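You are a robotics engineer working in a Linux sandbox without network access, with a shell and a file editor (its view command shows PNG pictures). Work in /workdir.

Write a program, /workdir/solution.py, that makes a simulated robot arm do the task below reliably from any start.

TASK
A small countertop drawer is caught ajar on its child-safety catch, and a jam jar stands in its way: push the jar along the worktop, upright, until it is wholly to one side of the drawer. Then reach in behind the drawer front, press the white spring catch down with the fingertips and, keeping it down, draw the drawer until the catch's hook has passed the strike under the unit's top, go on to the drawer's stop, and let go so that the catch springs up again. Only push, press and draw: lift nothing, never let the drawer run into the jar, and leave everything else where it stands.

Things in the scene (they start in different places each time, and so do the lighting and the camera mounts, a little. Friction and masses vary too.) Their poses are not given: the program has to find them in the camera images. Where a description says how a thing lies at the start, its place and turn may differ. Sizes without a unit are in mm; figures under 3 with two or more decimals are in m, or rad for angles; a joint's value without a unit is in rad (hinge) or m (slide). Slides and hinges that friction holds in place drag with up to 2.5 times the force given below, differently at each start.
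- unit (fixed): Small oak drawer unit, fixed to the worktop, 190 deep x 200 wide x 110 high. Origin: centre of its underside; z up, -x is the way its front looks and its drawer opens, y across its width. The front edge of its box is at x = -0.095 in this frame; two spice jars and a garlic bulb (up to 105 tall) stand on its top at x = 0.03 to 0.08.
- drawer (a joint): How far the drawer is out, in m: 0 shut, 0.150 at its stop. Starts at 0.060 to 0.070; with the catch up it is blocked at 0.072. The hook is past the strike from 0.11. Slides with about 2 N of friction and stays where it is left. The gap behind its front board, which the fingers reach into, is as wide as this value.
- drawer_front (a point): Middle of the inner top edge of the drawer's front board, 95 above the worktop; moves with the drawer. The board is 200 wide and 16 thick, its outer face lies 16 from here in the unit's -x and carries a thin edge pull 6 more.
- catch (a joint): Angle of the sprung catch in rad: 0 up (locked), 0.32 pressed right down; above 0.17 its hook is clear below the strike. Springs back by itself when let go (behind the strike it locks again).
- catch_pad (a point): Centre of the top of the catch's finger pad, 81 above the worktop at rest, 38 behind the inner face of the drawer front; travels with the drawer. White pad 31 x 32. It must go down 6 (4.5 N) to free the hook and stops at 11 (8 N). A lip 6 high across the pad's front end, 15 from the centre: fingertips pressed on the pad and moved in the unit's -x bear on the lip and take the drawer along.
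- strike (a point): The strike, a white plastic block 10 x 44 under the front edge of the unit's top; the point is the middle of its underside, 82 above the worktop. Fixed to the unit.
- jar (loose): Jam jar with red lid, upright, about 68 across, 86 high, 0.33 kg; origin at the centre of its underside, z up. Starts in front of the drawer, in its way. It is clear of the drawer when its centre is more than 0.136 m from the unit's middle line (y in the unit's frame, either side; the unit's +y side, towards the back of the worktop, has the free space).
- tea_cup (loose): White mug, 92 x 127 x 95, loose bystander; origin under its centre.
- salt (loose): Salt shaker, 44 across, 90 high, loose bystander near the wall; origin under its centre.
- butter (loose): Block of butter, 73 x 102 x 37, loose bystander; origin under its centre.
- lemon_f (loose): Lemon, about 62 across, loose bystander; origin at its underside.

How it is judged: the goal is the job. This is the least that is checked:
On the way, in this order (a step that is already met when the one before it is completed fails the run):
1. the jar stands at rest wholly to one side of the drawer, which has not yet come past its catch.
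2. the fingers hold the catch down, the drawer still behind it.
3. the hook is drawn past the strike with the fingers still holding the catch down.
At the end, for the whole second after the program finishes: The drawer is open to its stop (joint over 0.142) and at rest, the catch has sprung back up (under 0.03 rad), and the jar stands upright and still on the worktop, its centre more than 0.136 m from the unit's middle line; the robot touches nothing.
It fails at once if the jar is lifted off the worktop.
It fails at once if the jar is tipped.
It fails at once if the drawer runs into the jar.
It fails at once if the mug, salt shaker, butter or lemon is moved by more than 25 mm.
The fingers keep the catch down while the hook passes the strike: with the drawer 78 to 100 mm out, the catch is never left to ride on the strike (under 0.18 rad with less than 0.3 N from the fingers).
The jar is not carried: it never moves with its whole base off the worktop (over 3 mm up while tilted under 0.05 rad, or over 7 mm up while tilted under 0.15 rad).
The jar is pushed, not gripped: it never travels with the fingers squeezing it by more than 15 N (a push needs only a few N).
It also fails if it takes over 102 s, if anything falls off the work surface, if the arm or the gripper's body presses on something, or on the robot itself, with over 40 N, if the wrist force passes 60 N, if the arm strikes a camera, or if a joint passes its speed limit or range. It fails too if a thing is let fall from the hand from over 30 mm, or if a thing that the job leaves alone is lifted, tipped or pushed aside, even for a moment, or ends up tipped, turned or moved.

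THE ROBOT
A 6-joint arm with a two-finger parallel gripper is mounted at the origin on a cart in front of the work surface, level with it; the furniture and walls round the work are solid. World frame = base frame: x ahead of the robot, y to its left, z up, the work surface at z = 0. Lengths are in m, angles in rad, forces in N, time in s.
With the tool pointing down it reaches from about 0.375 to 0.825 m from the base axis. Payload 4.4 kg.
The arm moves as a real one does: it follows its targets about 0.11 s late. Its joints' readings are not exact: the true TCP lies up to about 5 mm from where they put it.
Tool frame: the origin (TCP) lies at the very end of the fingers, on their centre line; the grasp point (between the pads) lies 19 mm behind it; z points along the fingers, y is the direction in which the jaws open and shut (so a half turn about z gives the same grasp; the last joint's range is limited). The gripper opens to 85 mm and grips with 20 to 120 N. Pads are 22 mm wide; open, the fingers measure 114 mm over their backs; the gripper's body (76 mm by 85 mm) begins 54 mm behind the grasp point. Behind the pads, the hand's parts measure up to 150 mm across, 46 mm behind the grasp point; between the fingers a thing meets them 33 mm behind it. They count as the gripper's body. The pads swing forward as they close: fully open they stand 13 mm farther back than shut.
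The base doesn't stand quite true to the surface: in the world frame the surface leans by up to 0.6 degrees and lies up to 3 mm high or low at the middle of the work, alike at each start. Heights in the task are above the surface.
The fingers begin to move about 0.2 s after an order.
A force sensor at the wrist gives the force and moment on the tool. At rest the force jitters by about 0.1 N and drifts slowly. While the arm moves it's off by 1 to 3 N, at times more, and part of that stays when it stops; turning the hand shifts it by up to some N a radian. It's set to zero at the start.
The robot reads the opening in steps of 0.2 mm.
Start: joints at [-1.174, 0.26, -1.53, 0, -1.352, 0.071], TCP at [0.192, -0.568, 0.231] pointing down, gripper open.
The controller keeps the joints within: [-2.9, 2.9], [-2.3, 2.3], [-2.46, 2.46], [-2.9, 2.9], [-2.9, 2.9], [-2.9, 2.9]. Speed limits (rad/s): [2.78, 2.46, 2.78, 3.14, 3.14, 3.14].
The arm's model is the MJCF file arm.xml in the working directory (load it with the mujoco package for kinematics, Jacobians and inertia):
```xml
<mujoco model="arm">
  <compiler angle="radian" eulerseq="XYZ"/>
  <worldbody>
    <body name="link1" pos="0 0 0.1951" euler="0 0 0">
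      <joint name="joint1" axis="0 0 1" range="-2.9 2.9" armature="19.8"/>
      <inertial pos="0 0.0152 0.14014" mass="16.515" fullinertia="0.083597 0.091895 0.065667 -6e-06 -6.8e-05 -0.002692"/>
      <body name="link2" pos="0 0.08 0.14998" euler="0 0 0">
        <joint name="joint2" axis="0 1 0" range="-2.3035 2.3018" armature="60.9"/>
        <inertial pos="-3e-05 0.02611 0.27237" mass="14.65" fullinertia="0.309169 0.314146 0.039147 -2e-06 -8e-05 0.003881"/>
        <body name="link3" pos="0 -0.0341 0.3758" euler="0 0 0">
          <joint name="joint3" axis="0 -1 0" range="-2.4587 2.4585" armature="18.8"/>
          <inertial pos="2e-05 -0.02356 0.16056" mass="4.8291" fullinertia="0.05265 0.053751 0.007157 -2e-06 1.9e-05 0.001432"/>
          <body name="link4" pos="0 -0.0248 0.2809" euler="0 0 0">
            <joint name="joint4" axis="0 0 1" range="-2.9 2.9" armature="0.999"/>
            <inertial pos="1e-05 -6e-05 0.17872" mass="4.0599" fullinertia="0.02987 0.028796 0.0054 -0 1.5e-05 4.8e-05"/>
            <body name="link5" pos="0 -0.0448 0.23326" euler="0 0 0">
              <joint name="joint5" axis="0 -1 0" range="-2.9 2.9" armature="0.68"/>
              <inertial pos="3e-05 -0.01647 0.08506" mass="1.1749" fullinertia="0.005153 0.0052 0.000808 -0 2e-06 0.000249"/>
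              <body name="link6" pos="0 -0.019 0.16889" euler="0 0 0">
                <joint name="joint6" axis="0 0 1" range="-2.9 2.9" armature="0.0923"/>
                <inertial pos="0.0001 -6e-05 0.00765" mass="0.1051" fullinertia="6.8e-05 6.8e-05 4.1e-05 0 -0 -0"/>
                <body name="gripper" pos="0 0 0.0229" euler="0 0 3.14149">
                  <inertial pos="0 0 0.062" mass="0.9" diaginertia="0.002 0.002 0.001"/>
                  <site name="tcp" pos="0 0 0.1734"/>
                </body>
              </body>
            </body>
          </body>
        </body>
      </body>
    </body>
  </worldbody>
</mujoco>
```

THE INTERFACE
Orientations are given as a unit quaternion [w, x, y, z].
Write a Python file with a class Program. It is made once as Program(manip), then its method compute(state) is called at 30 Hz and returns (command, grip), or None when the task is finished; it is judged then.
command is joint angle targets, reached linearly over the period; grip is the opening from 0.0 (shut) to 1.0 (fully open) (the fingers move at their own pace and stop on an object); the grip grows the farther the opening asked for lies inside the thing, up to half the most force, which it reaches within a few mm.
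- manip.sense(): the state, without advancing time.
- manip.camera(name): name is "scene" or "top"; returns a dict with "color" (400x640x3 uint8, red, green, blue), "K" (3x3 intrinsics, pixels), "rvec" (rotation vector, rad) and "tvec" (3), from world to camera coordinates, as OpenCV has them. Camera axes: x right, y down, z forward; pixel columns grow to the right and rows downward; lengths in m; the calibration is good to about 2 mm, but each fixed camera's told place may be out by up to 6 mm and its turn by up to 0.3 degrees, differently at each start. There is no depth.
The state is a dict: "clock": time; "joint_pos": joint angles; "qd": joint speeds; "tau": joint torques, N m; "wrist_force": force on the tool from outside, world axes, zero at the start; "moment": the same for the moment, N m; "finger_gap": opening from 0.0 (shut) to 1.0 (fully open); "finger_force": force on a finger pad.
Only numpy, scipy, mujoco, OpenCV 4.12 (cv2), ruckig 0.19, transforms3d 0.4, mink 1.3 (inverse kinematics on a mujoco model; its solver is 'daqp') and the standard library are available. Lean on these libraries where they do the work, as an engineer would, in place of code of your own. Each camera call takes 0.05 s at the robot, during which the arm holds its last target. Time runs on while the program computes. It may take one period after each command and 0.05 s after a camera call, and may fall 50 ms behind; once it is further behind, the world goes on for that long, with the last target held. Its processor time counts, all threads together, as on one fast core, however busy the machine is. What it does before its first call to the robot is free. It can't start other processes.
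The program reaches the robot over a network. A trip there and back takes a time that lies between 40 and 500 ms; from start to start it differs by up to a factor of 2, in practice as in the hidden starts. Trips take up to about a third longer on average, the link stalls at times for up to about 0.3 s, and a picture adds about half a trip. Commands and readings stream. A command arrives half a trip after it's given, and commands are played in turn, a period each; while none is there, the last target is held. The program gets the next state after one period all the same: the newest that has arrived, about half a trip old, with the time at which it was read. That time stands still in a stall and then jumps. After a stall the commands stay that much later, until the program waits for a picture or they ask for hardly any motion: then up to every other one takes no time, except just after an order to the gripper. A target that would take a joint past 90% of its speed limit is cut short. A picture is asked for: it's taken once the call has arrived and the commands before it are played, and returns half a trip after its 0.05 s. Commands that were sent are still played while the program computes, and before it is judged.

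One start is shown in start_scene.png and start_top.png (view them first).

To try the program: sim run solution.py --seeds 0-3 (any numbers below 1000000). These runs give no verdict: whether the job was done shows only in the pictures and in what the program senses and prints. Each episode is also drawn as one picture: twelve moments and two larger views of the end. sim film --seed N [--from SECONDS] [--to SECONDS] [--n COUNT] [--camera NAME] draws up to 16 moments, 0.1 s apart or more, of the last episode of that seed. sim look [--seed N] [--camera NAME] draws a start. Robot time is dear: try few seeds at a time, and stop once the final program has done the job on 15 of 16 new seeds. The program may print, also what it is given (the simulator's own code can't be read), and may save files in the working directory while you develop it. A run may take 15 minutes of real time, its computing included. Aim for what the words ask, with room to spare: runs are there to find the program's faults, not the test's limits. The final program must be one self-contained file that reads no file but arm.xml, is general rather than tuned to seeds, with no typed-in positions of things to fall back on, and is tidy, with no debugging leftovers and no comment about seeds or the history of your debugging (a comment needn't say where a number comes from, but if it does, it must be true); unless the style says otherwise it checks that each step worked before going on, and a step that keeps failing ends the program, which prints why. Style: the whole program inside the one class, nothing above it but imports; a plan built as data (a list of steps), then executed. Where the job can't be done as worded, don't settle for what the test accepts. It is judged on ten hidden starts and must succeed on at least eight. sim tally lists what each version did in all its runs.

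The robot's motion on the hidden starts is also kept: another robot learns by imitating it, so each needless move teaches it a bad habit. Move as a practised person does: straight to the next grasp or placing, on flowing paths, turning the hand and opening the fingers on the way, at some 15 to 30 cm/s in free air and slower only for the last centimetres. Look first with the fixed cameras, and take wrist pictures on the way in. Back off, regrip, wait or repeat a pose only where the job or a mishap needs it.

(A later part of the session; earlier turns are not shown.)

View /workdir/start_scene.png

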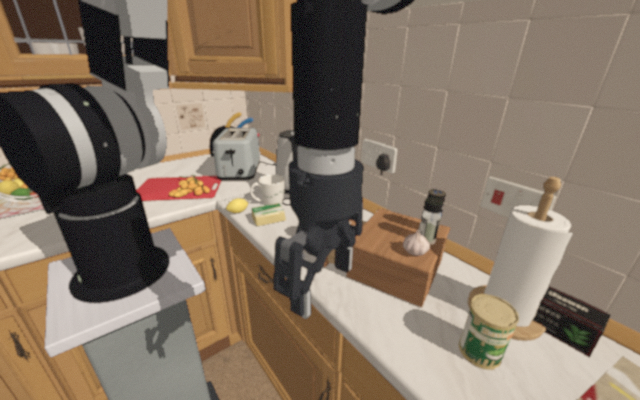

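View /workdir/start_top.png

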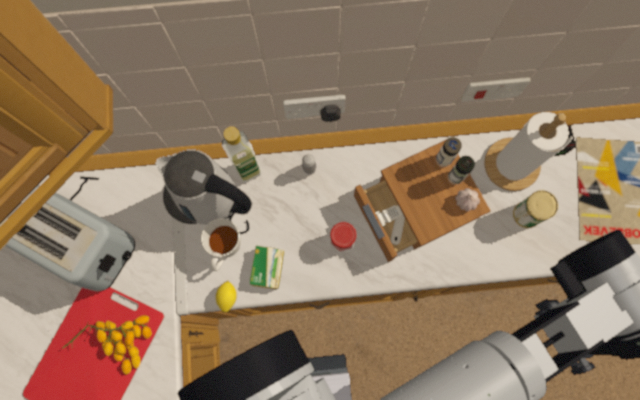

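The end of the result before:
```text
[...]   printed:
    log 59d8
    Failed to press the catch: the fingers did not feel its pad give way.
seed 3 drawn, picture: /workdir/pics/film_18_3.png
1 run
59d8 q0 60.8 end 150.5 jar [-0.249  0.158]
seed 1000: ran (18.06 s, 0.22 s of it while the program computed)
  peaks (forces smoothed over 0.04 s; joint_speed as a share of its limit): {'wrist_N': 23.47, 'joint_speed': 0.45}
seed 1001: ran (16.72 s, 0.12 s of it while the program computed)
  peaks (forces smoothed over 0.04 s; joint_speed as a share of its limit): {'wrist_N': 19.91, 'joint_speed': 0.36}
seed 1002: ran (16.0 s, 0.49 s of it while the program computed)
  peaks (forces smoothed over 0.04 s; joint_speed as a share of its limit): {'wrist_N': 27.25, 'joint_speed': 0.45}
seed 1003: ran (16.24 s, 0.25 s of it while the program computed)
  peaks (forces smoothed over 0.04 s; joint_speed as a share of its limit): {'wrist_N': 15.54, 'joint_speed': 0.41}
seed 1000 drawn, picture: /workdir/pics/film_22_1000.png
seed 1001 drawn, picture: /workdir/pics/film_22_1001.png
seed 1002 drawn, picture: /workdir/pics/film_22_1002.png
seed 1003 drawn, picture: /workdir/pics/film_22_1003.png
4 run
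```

```bash
cd /workdir; cat > ends.py <<'E'
import sys,glob,cv2,numpy as np
o=[cv2.resize(cv2.imread(sorted(glob.glob(f'pics/film_*_{s}.png'))[-1])[775:1045,np.r_[100:520,760:1100]],None,fx=1.1,fy=1.1) for s in sys.argv[1:]]
cv2.imwrite('a.png',np.vstack([np.hstack(o[i:i+2]) for i in range(0,len(o),2)]))
E
python ends.py 1000 1001 1002 1003; sim film --seed 1002 --from 3.6 --to 6.6 --n 6 --camera scene; cp pics/$(ls -t pics | head -1) b.png
```

View /workdir/a.png

View /workdir/b.png

```text
picture: /workdir/pics/part_2_1002.png
```

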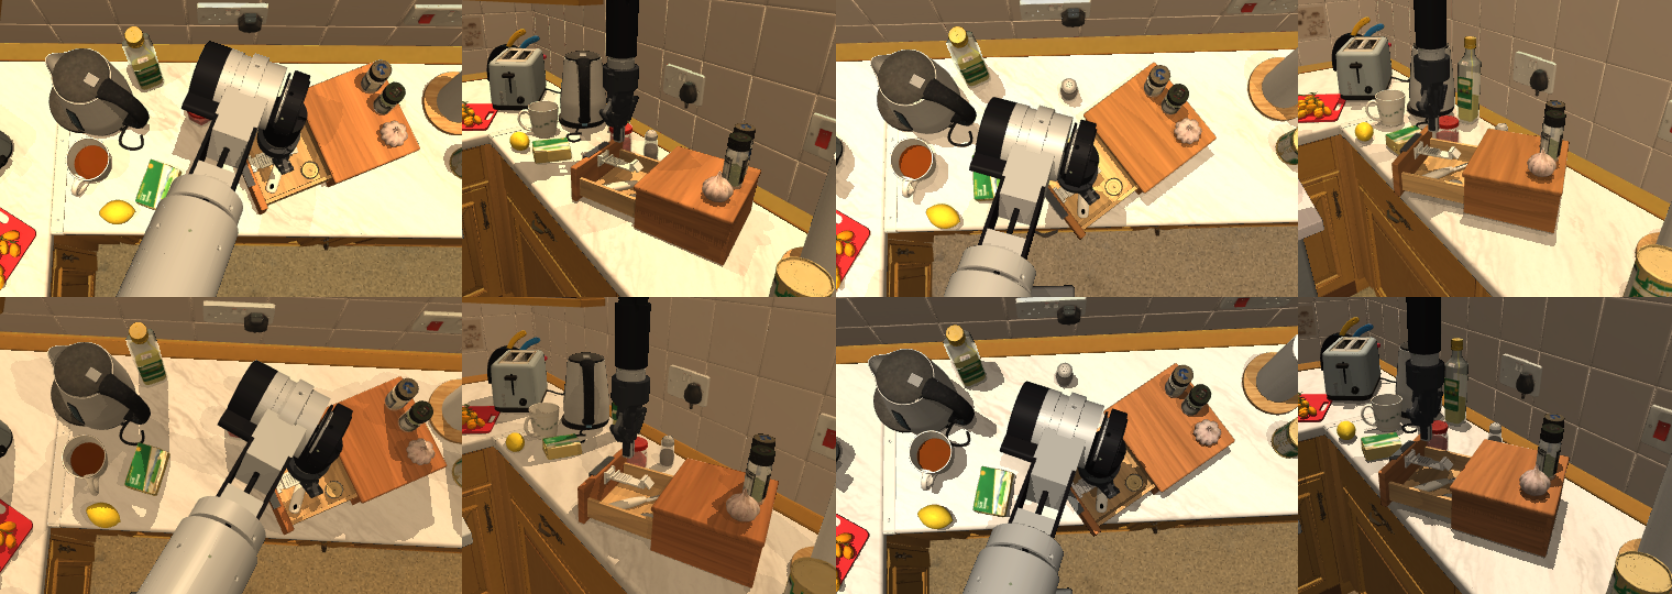

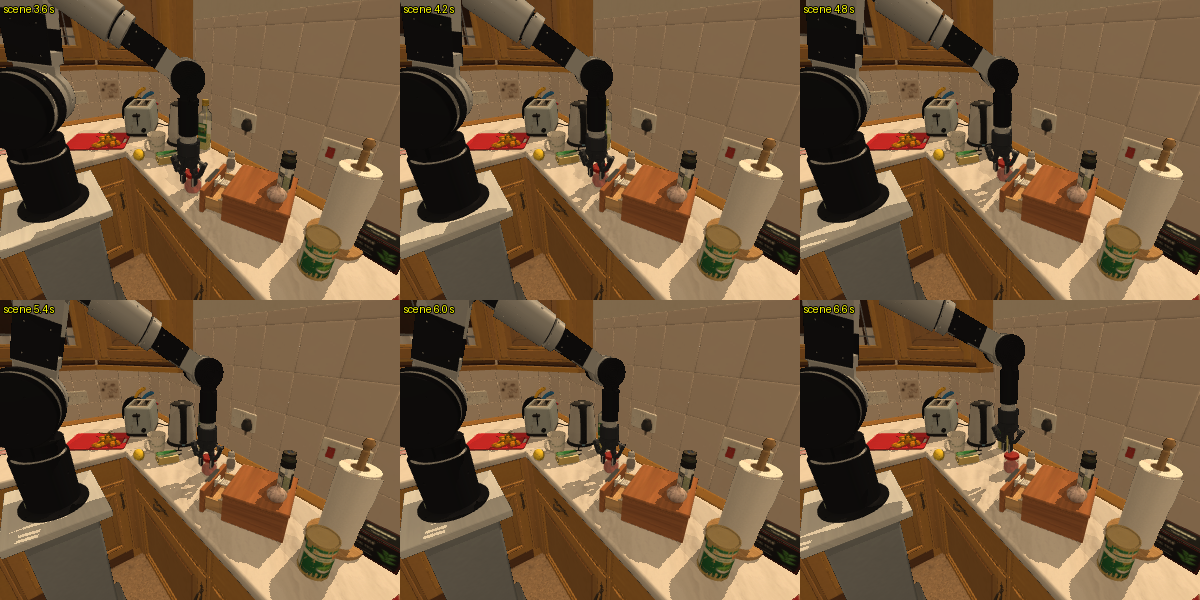

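```bash
cd /workdir; for r in 1004-1007 1008-1011 1012-1015; do sim run solution.py --seeds $r | grep -v drawn | tee o.txt; grep -qE "stopped|Giving|Error" o.txt && break; done; python ends.py $(seq 1004 1015)
```

View /workdir/a.png

```text
seed 1004: ran (17.37 s, 0.24 s of it while the program computed)
  peaks (forces smoothed over 0.04 s; joint_speed as a share of its limit): {'wrist_N': 19.92, 'joint_speed': 0.43}
seed 1005: ran (17.24 s, 0.39 s of it while the program computed)
  peaks (forces smoothed over 0.04 s; joint_speed as a share of its limit): {'wrist_N': 19.72, 'joint_speed': 0.4}
seed 1006: ran (17.13 s, 0.33 s of it while the program computed)
  peaks (forces smoothed over 0.04 s; joint_speed as a share of its limit): {'wrist_N': 18.68, 'joint_speed': 0.48}
seed 1007: ran (18.6 s, 0.52 s of it while the program computed)
  peaks (forces smoothed over 0.04 s; joint_speed as a share of its limit): {'wrist_N': 18.5, 'joint_speed': 0.37}
4 run
seed 1008: ran (16.66 s, 0.34 s of it while the program computed)
  peaks (forces smoothed over 0.04 s; joint_speed as a share of its limit): {'wrist_N': 18.72, 'joint_speed': 0.42}
seed 1009: ran (17.33 s, 0.28 s of it while the program computed)
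  peaks (forces smoothed over 0.04 s; joint_speed as a share of its limit): {'wrist_N': 23.39, 'joint_speed': 0.35}
seed 1010: ran (17.19 s, 0.4 s of it while the program computed)
  peaks (forces smoothed over 0.04 s; joint_speed as a share of its limit): {'wrist_N': 14.01, 'joint_speed': 0.29}
seed 1011: ran (16.36 s, 0.33 s of it while the program computed)
  peaks (forces smoothed over 0.04 s; joint_speed as a share of its limit): {'wrist_N': 18.84, 'joint_speed': 0.42}
4 run
seed 1012: ran (15.88 s, 0.23 s of it while the program computed)
  peaks (forces smoothed over 0.04 s; joint_speed as a share of its limit): {'wrist_N': 20.5, 'joint_speed': 0.42}
seed 1013: ran (16.67 s, 0.33 s of it while the program computed)
  peaks (forces smoothed over 0.04 s; joint_speed as a share of its limit): {'wrist_N': 22.64, 'joint_speed': 0.44}
seed 1014: ran (16.03 s, 0.34 s of it while the program computed)
  peaks (forces smoothed over 0.04 s; joint_speed as a share of its limit): {'wrist_N': 23.59, 'joint_speed': 0.36}
seed 1015: ran (17.06 s, 0.39 s of it while the program computed)
  peaks (forces smoothed over 0.04 s; joint_speed as a share of its limit): {'wrist_N': 18.85, 'joint_speed': 0.42}
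4 run
```

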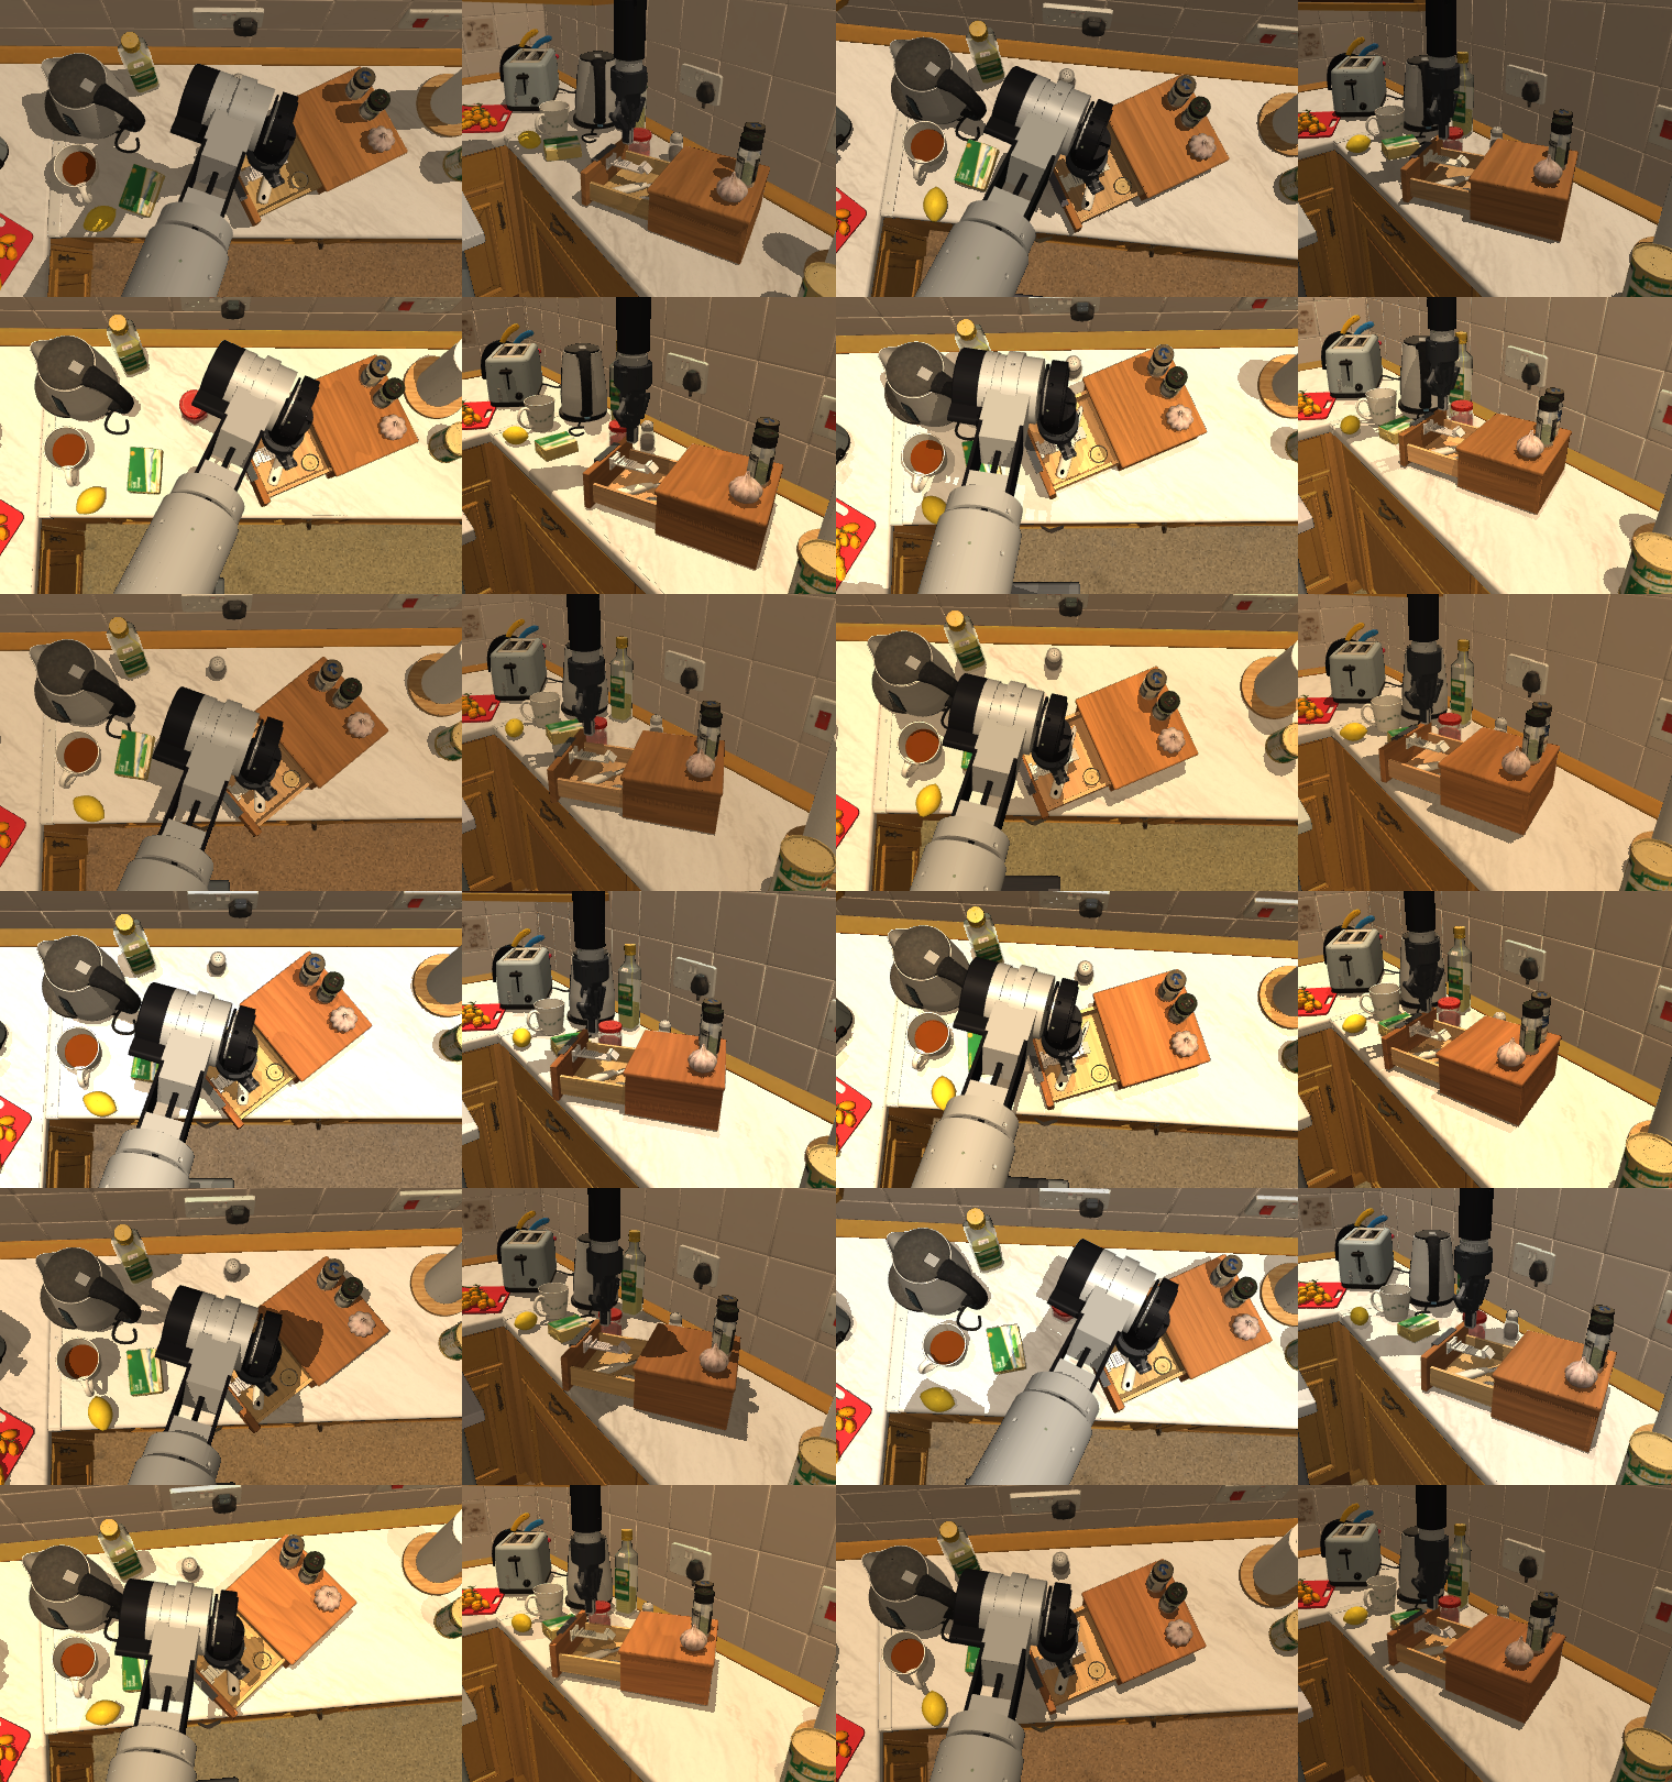

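```bash
cd /workdir; for s in $(seq 1000 1015); do for c in top scene; do f=$(sim film --seed $s --from 0 --to 15.8 --n 3 --camera $c | awk '{print $2}'); cp $f data/f_${s}_$c.png; done; done
python - <<'E'
import cv2,numpy as np
o=[]
for s in range(1000,1016):
    r=[]
    for c,ks in(('top',(1,2)),('scene',(2,))):
        im=cv2.imread(f'data/f_{s}_{c}.png');H,W=im.shape[:2]
        F=[im[:,i*W//3:(i+1)*W//3] for i in range(3)] if W>2*H else [im[:H//2,:W//2],im[:H//2,W//2:],im[H//2:,:W//2]]
        h,w=F[0].shape[:2]
        for k in ks:
            a=F[0].copy();m=cv2.absdiff(F[0],F[k]).max(2)>25;a[m]=a[m]*.45+np.array([140,0,0])
            r.append(cv2.resize(a[int(.3*h):int(.72*h),int(.3*w):int(.62*w)],(186,186)))
    o.append(np.hstack(r))
o+=[o[0]*0]*2
cv2.imwrite('a.png',np.vstack([np.hstack(o[i:i+3]) for i in range(0,18,3)]))
E
sim tally; grep -nE "print|dbg|seed" solution.py
```

View /workdir/a.png

```text
version 1, grab.py: 4 runs, on seeds 0-3; peak wrist force 0 N, highest fall 0 mm, largest shift of a thing to be left alone 3 mm
version 2, dev.py: 1 runs, on seeds 3; peak wrist force 60 N, highest fall 0 mm, largest shift of a thing to be left alone 3 mm
version 3, dev.py: 1 runs, on seeds 0; peak wrist force 2 N, highest fall 0 mm, largest shift of a thing to be left alone 3 mm
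version 4, dev.py: 1 runs, on seeds 0; peak wrist force 51 N, highest fall 0 mm, largest shift of a thing to be left alone 82 mm
version 5, dev.py: 2 runs, on seeds 1-2; peak wrist force 29 N, highest fall 0 mm, largest shift of a thing to be left alone 87 mm
version 6, dev.py: 4 runs, on seeds 25,32,39-40; peak wrist force 48 N, highest fall 0 mm, largest shift of a thing to be left alone 90 mm
version 7, dev.py: 3 runs, on seeds 21,25,40; peak wrist force 24 N, highest fall 0 mm, largest shift of a thing to be left alone 90 mm
version 8, dev.py: 1 runs, on seeds 3; peak wrist force 55 N, highest fall 0 mm, largest shift of a thing to be left alone 89 mm
version 9, dev.py: 1 runs, on seeds 3; peak wrist force 14 N, highest fall 0 mm, largest shift of a thing to be left alone 89 mm
version 10, solution.py as it stands: 16 runs, on seeds 1000-1015; peak wrist force 27 N, highest fall 0 mm, largest shift of a thing to be left alone 90 mm
98:            print(f"Failed to {step['name']}: {fault}.")
101:                print("Giving up.")
```

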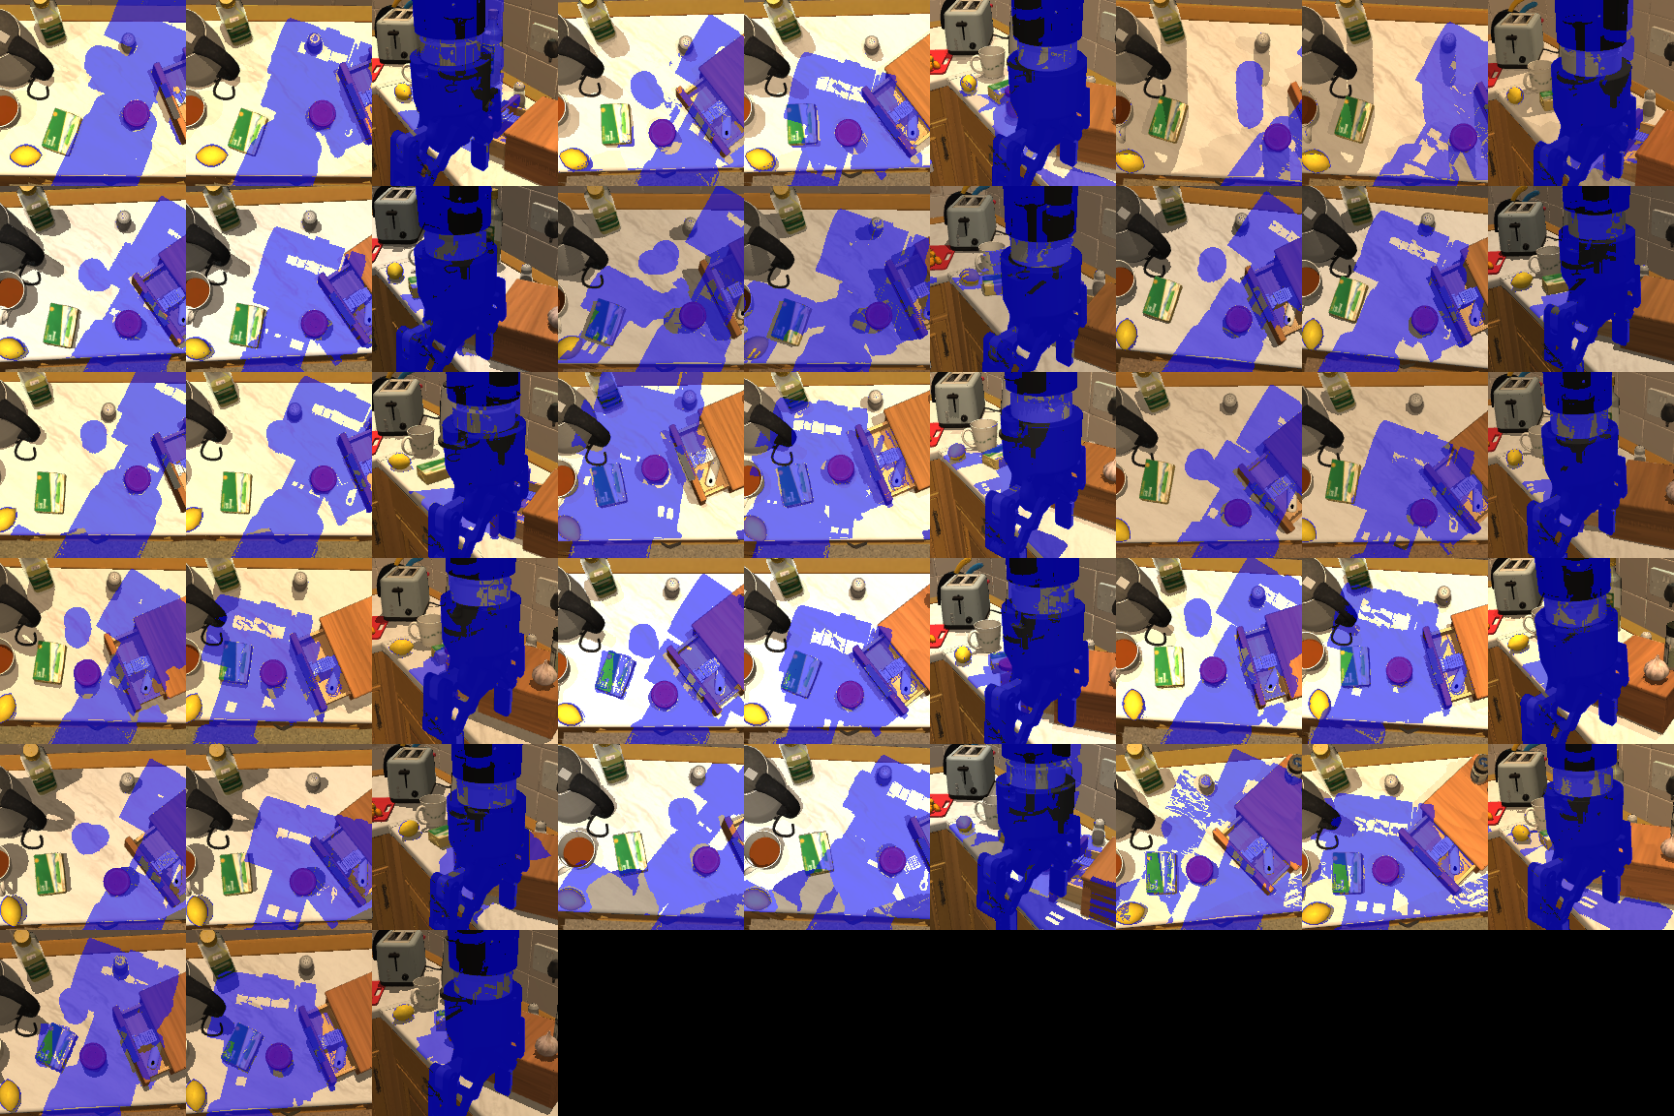

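```bash
cd /workdir; for s in 1010 1014 1015 1007; do sim look --seed $s --camera top; done; python - <<'E'
import cv2,numpy as np
o=[]
for s in (1010,1014,1015,1007):
    im=cv2.imread(f'data/f_{s}_top.png');H,W=im.shape[:2]
    F=[im[:,i*W//3:(i+1)*W//3] for i in range(3)] if W>2*H else [im[:H//2,:W//2],im[:H//2,W//2:],im[H//2:,:W//2]]
    h,w=F[0].shape[:2];print(h,w)
    c=[cv2.resize(a[int(.4*h):int(.68*h),int(.33*w):int(.33*w+.28*h)],(420,420),interpolation=cv2.INTER_CUBIC) for a in F[:2]]
    o.append(np.vstack(c+[cv2.absdiff(*c)]))
cv2.imwrite('a.png',np.hstack(o))
E
```

View /workdir/a.png

```text
picture: /workdir/pics/look_68.png
picture: /workdir/pics/look_69.png
picture: /workdir/pics/look_70.png
picture: /workdir/pics/look_71.png
450 600
450 600
450 600
450 600
```

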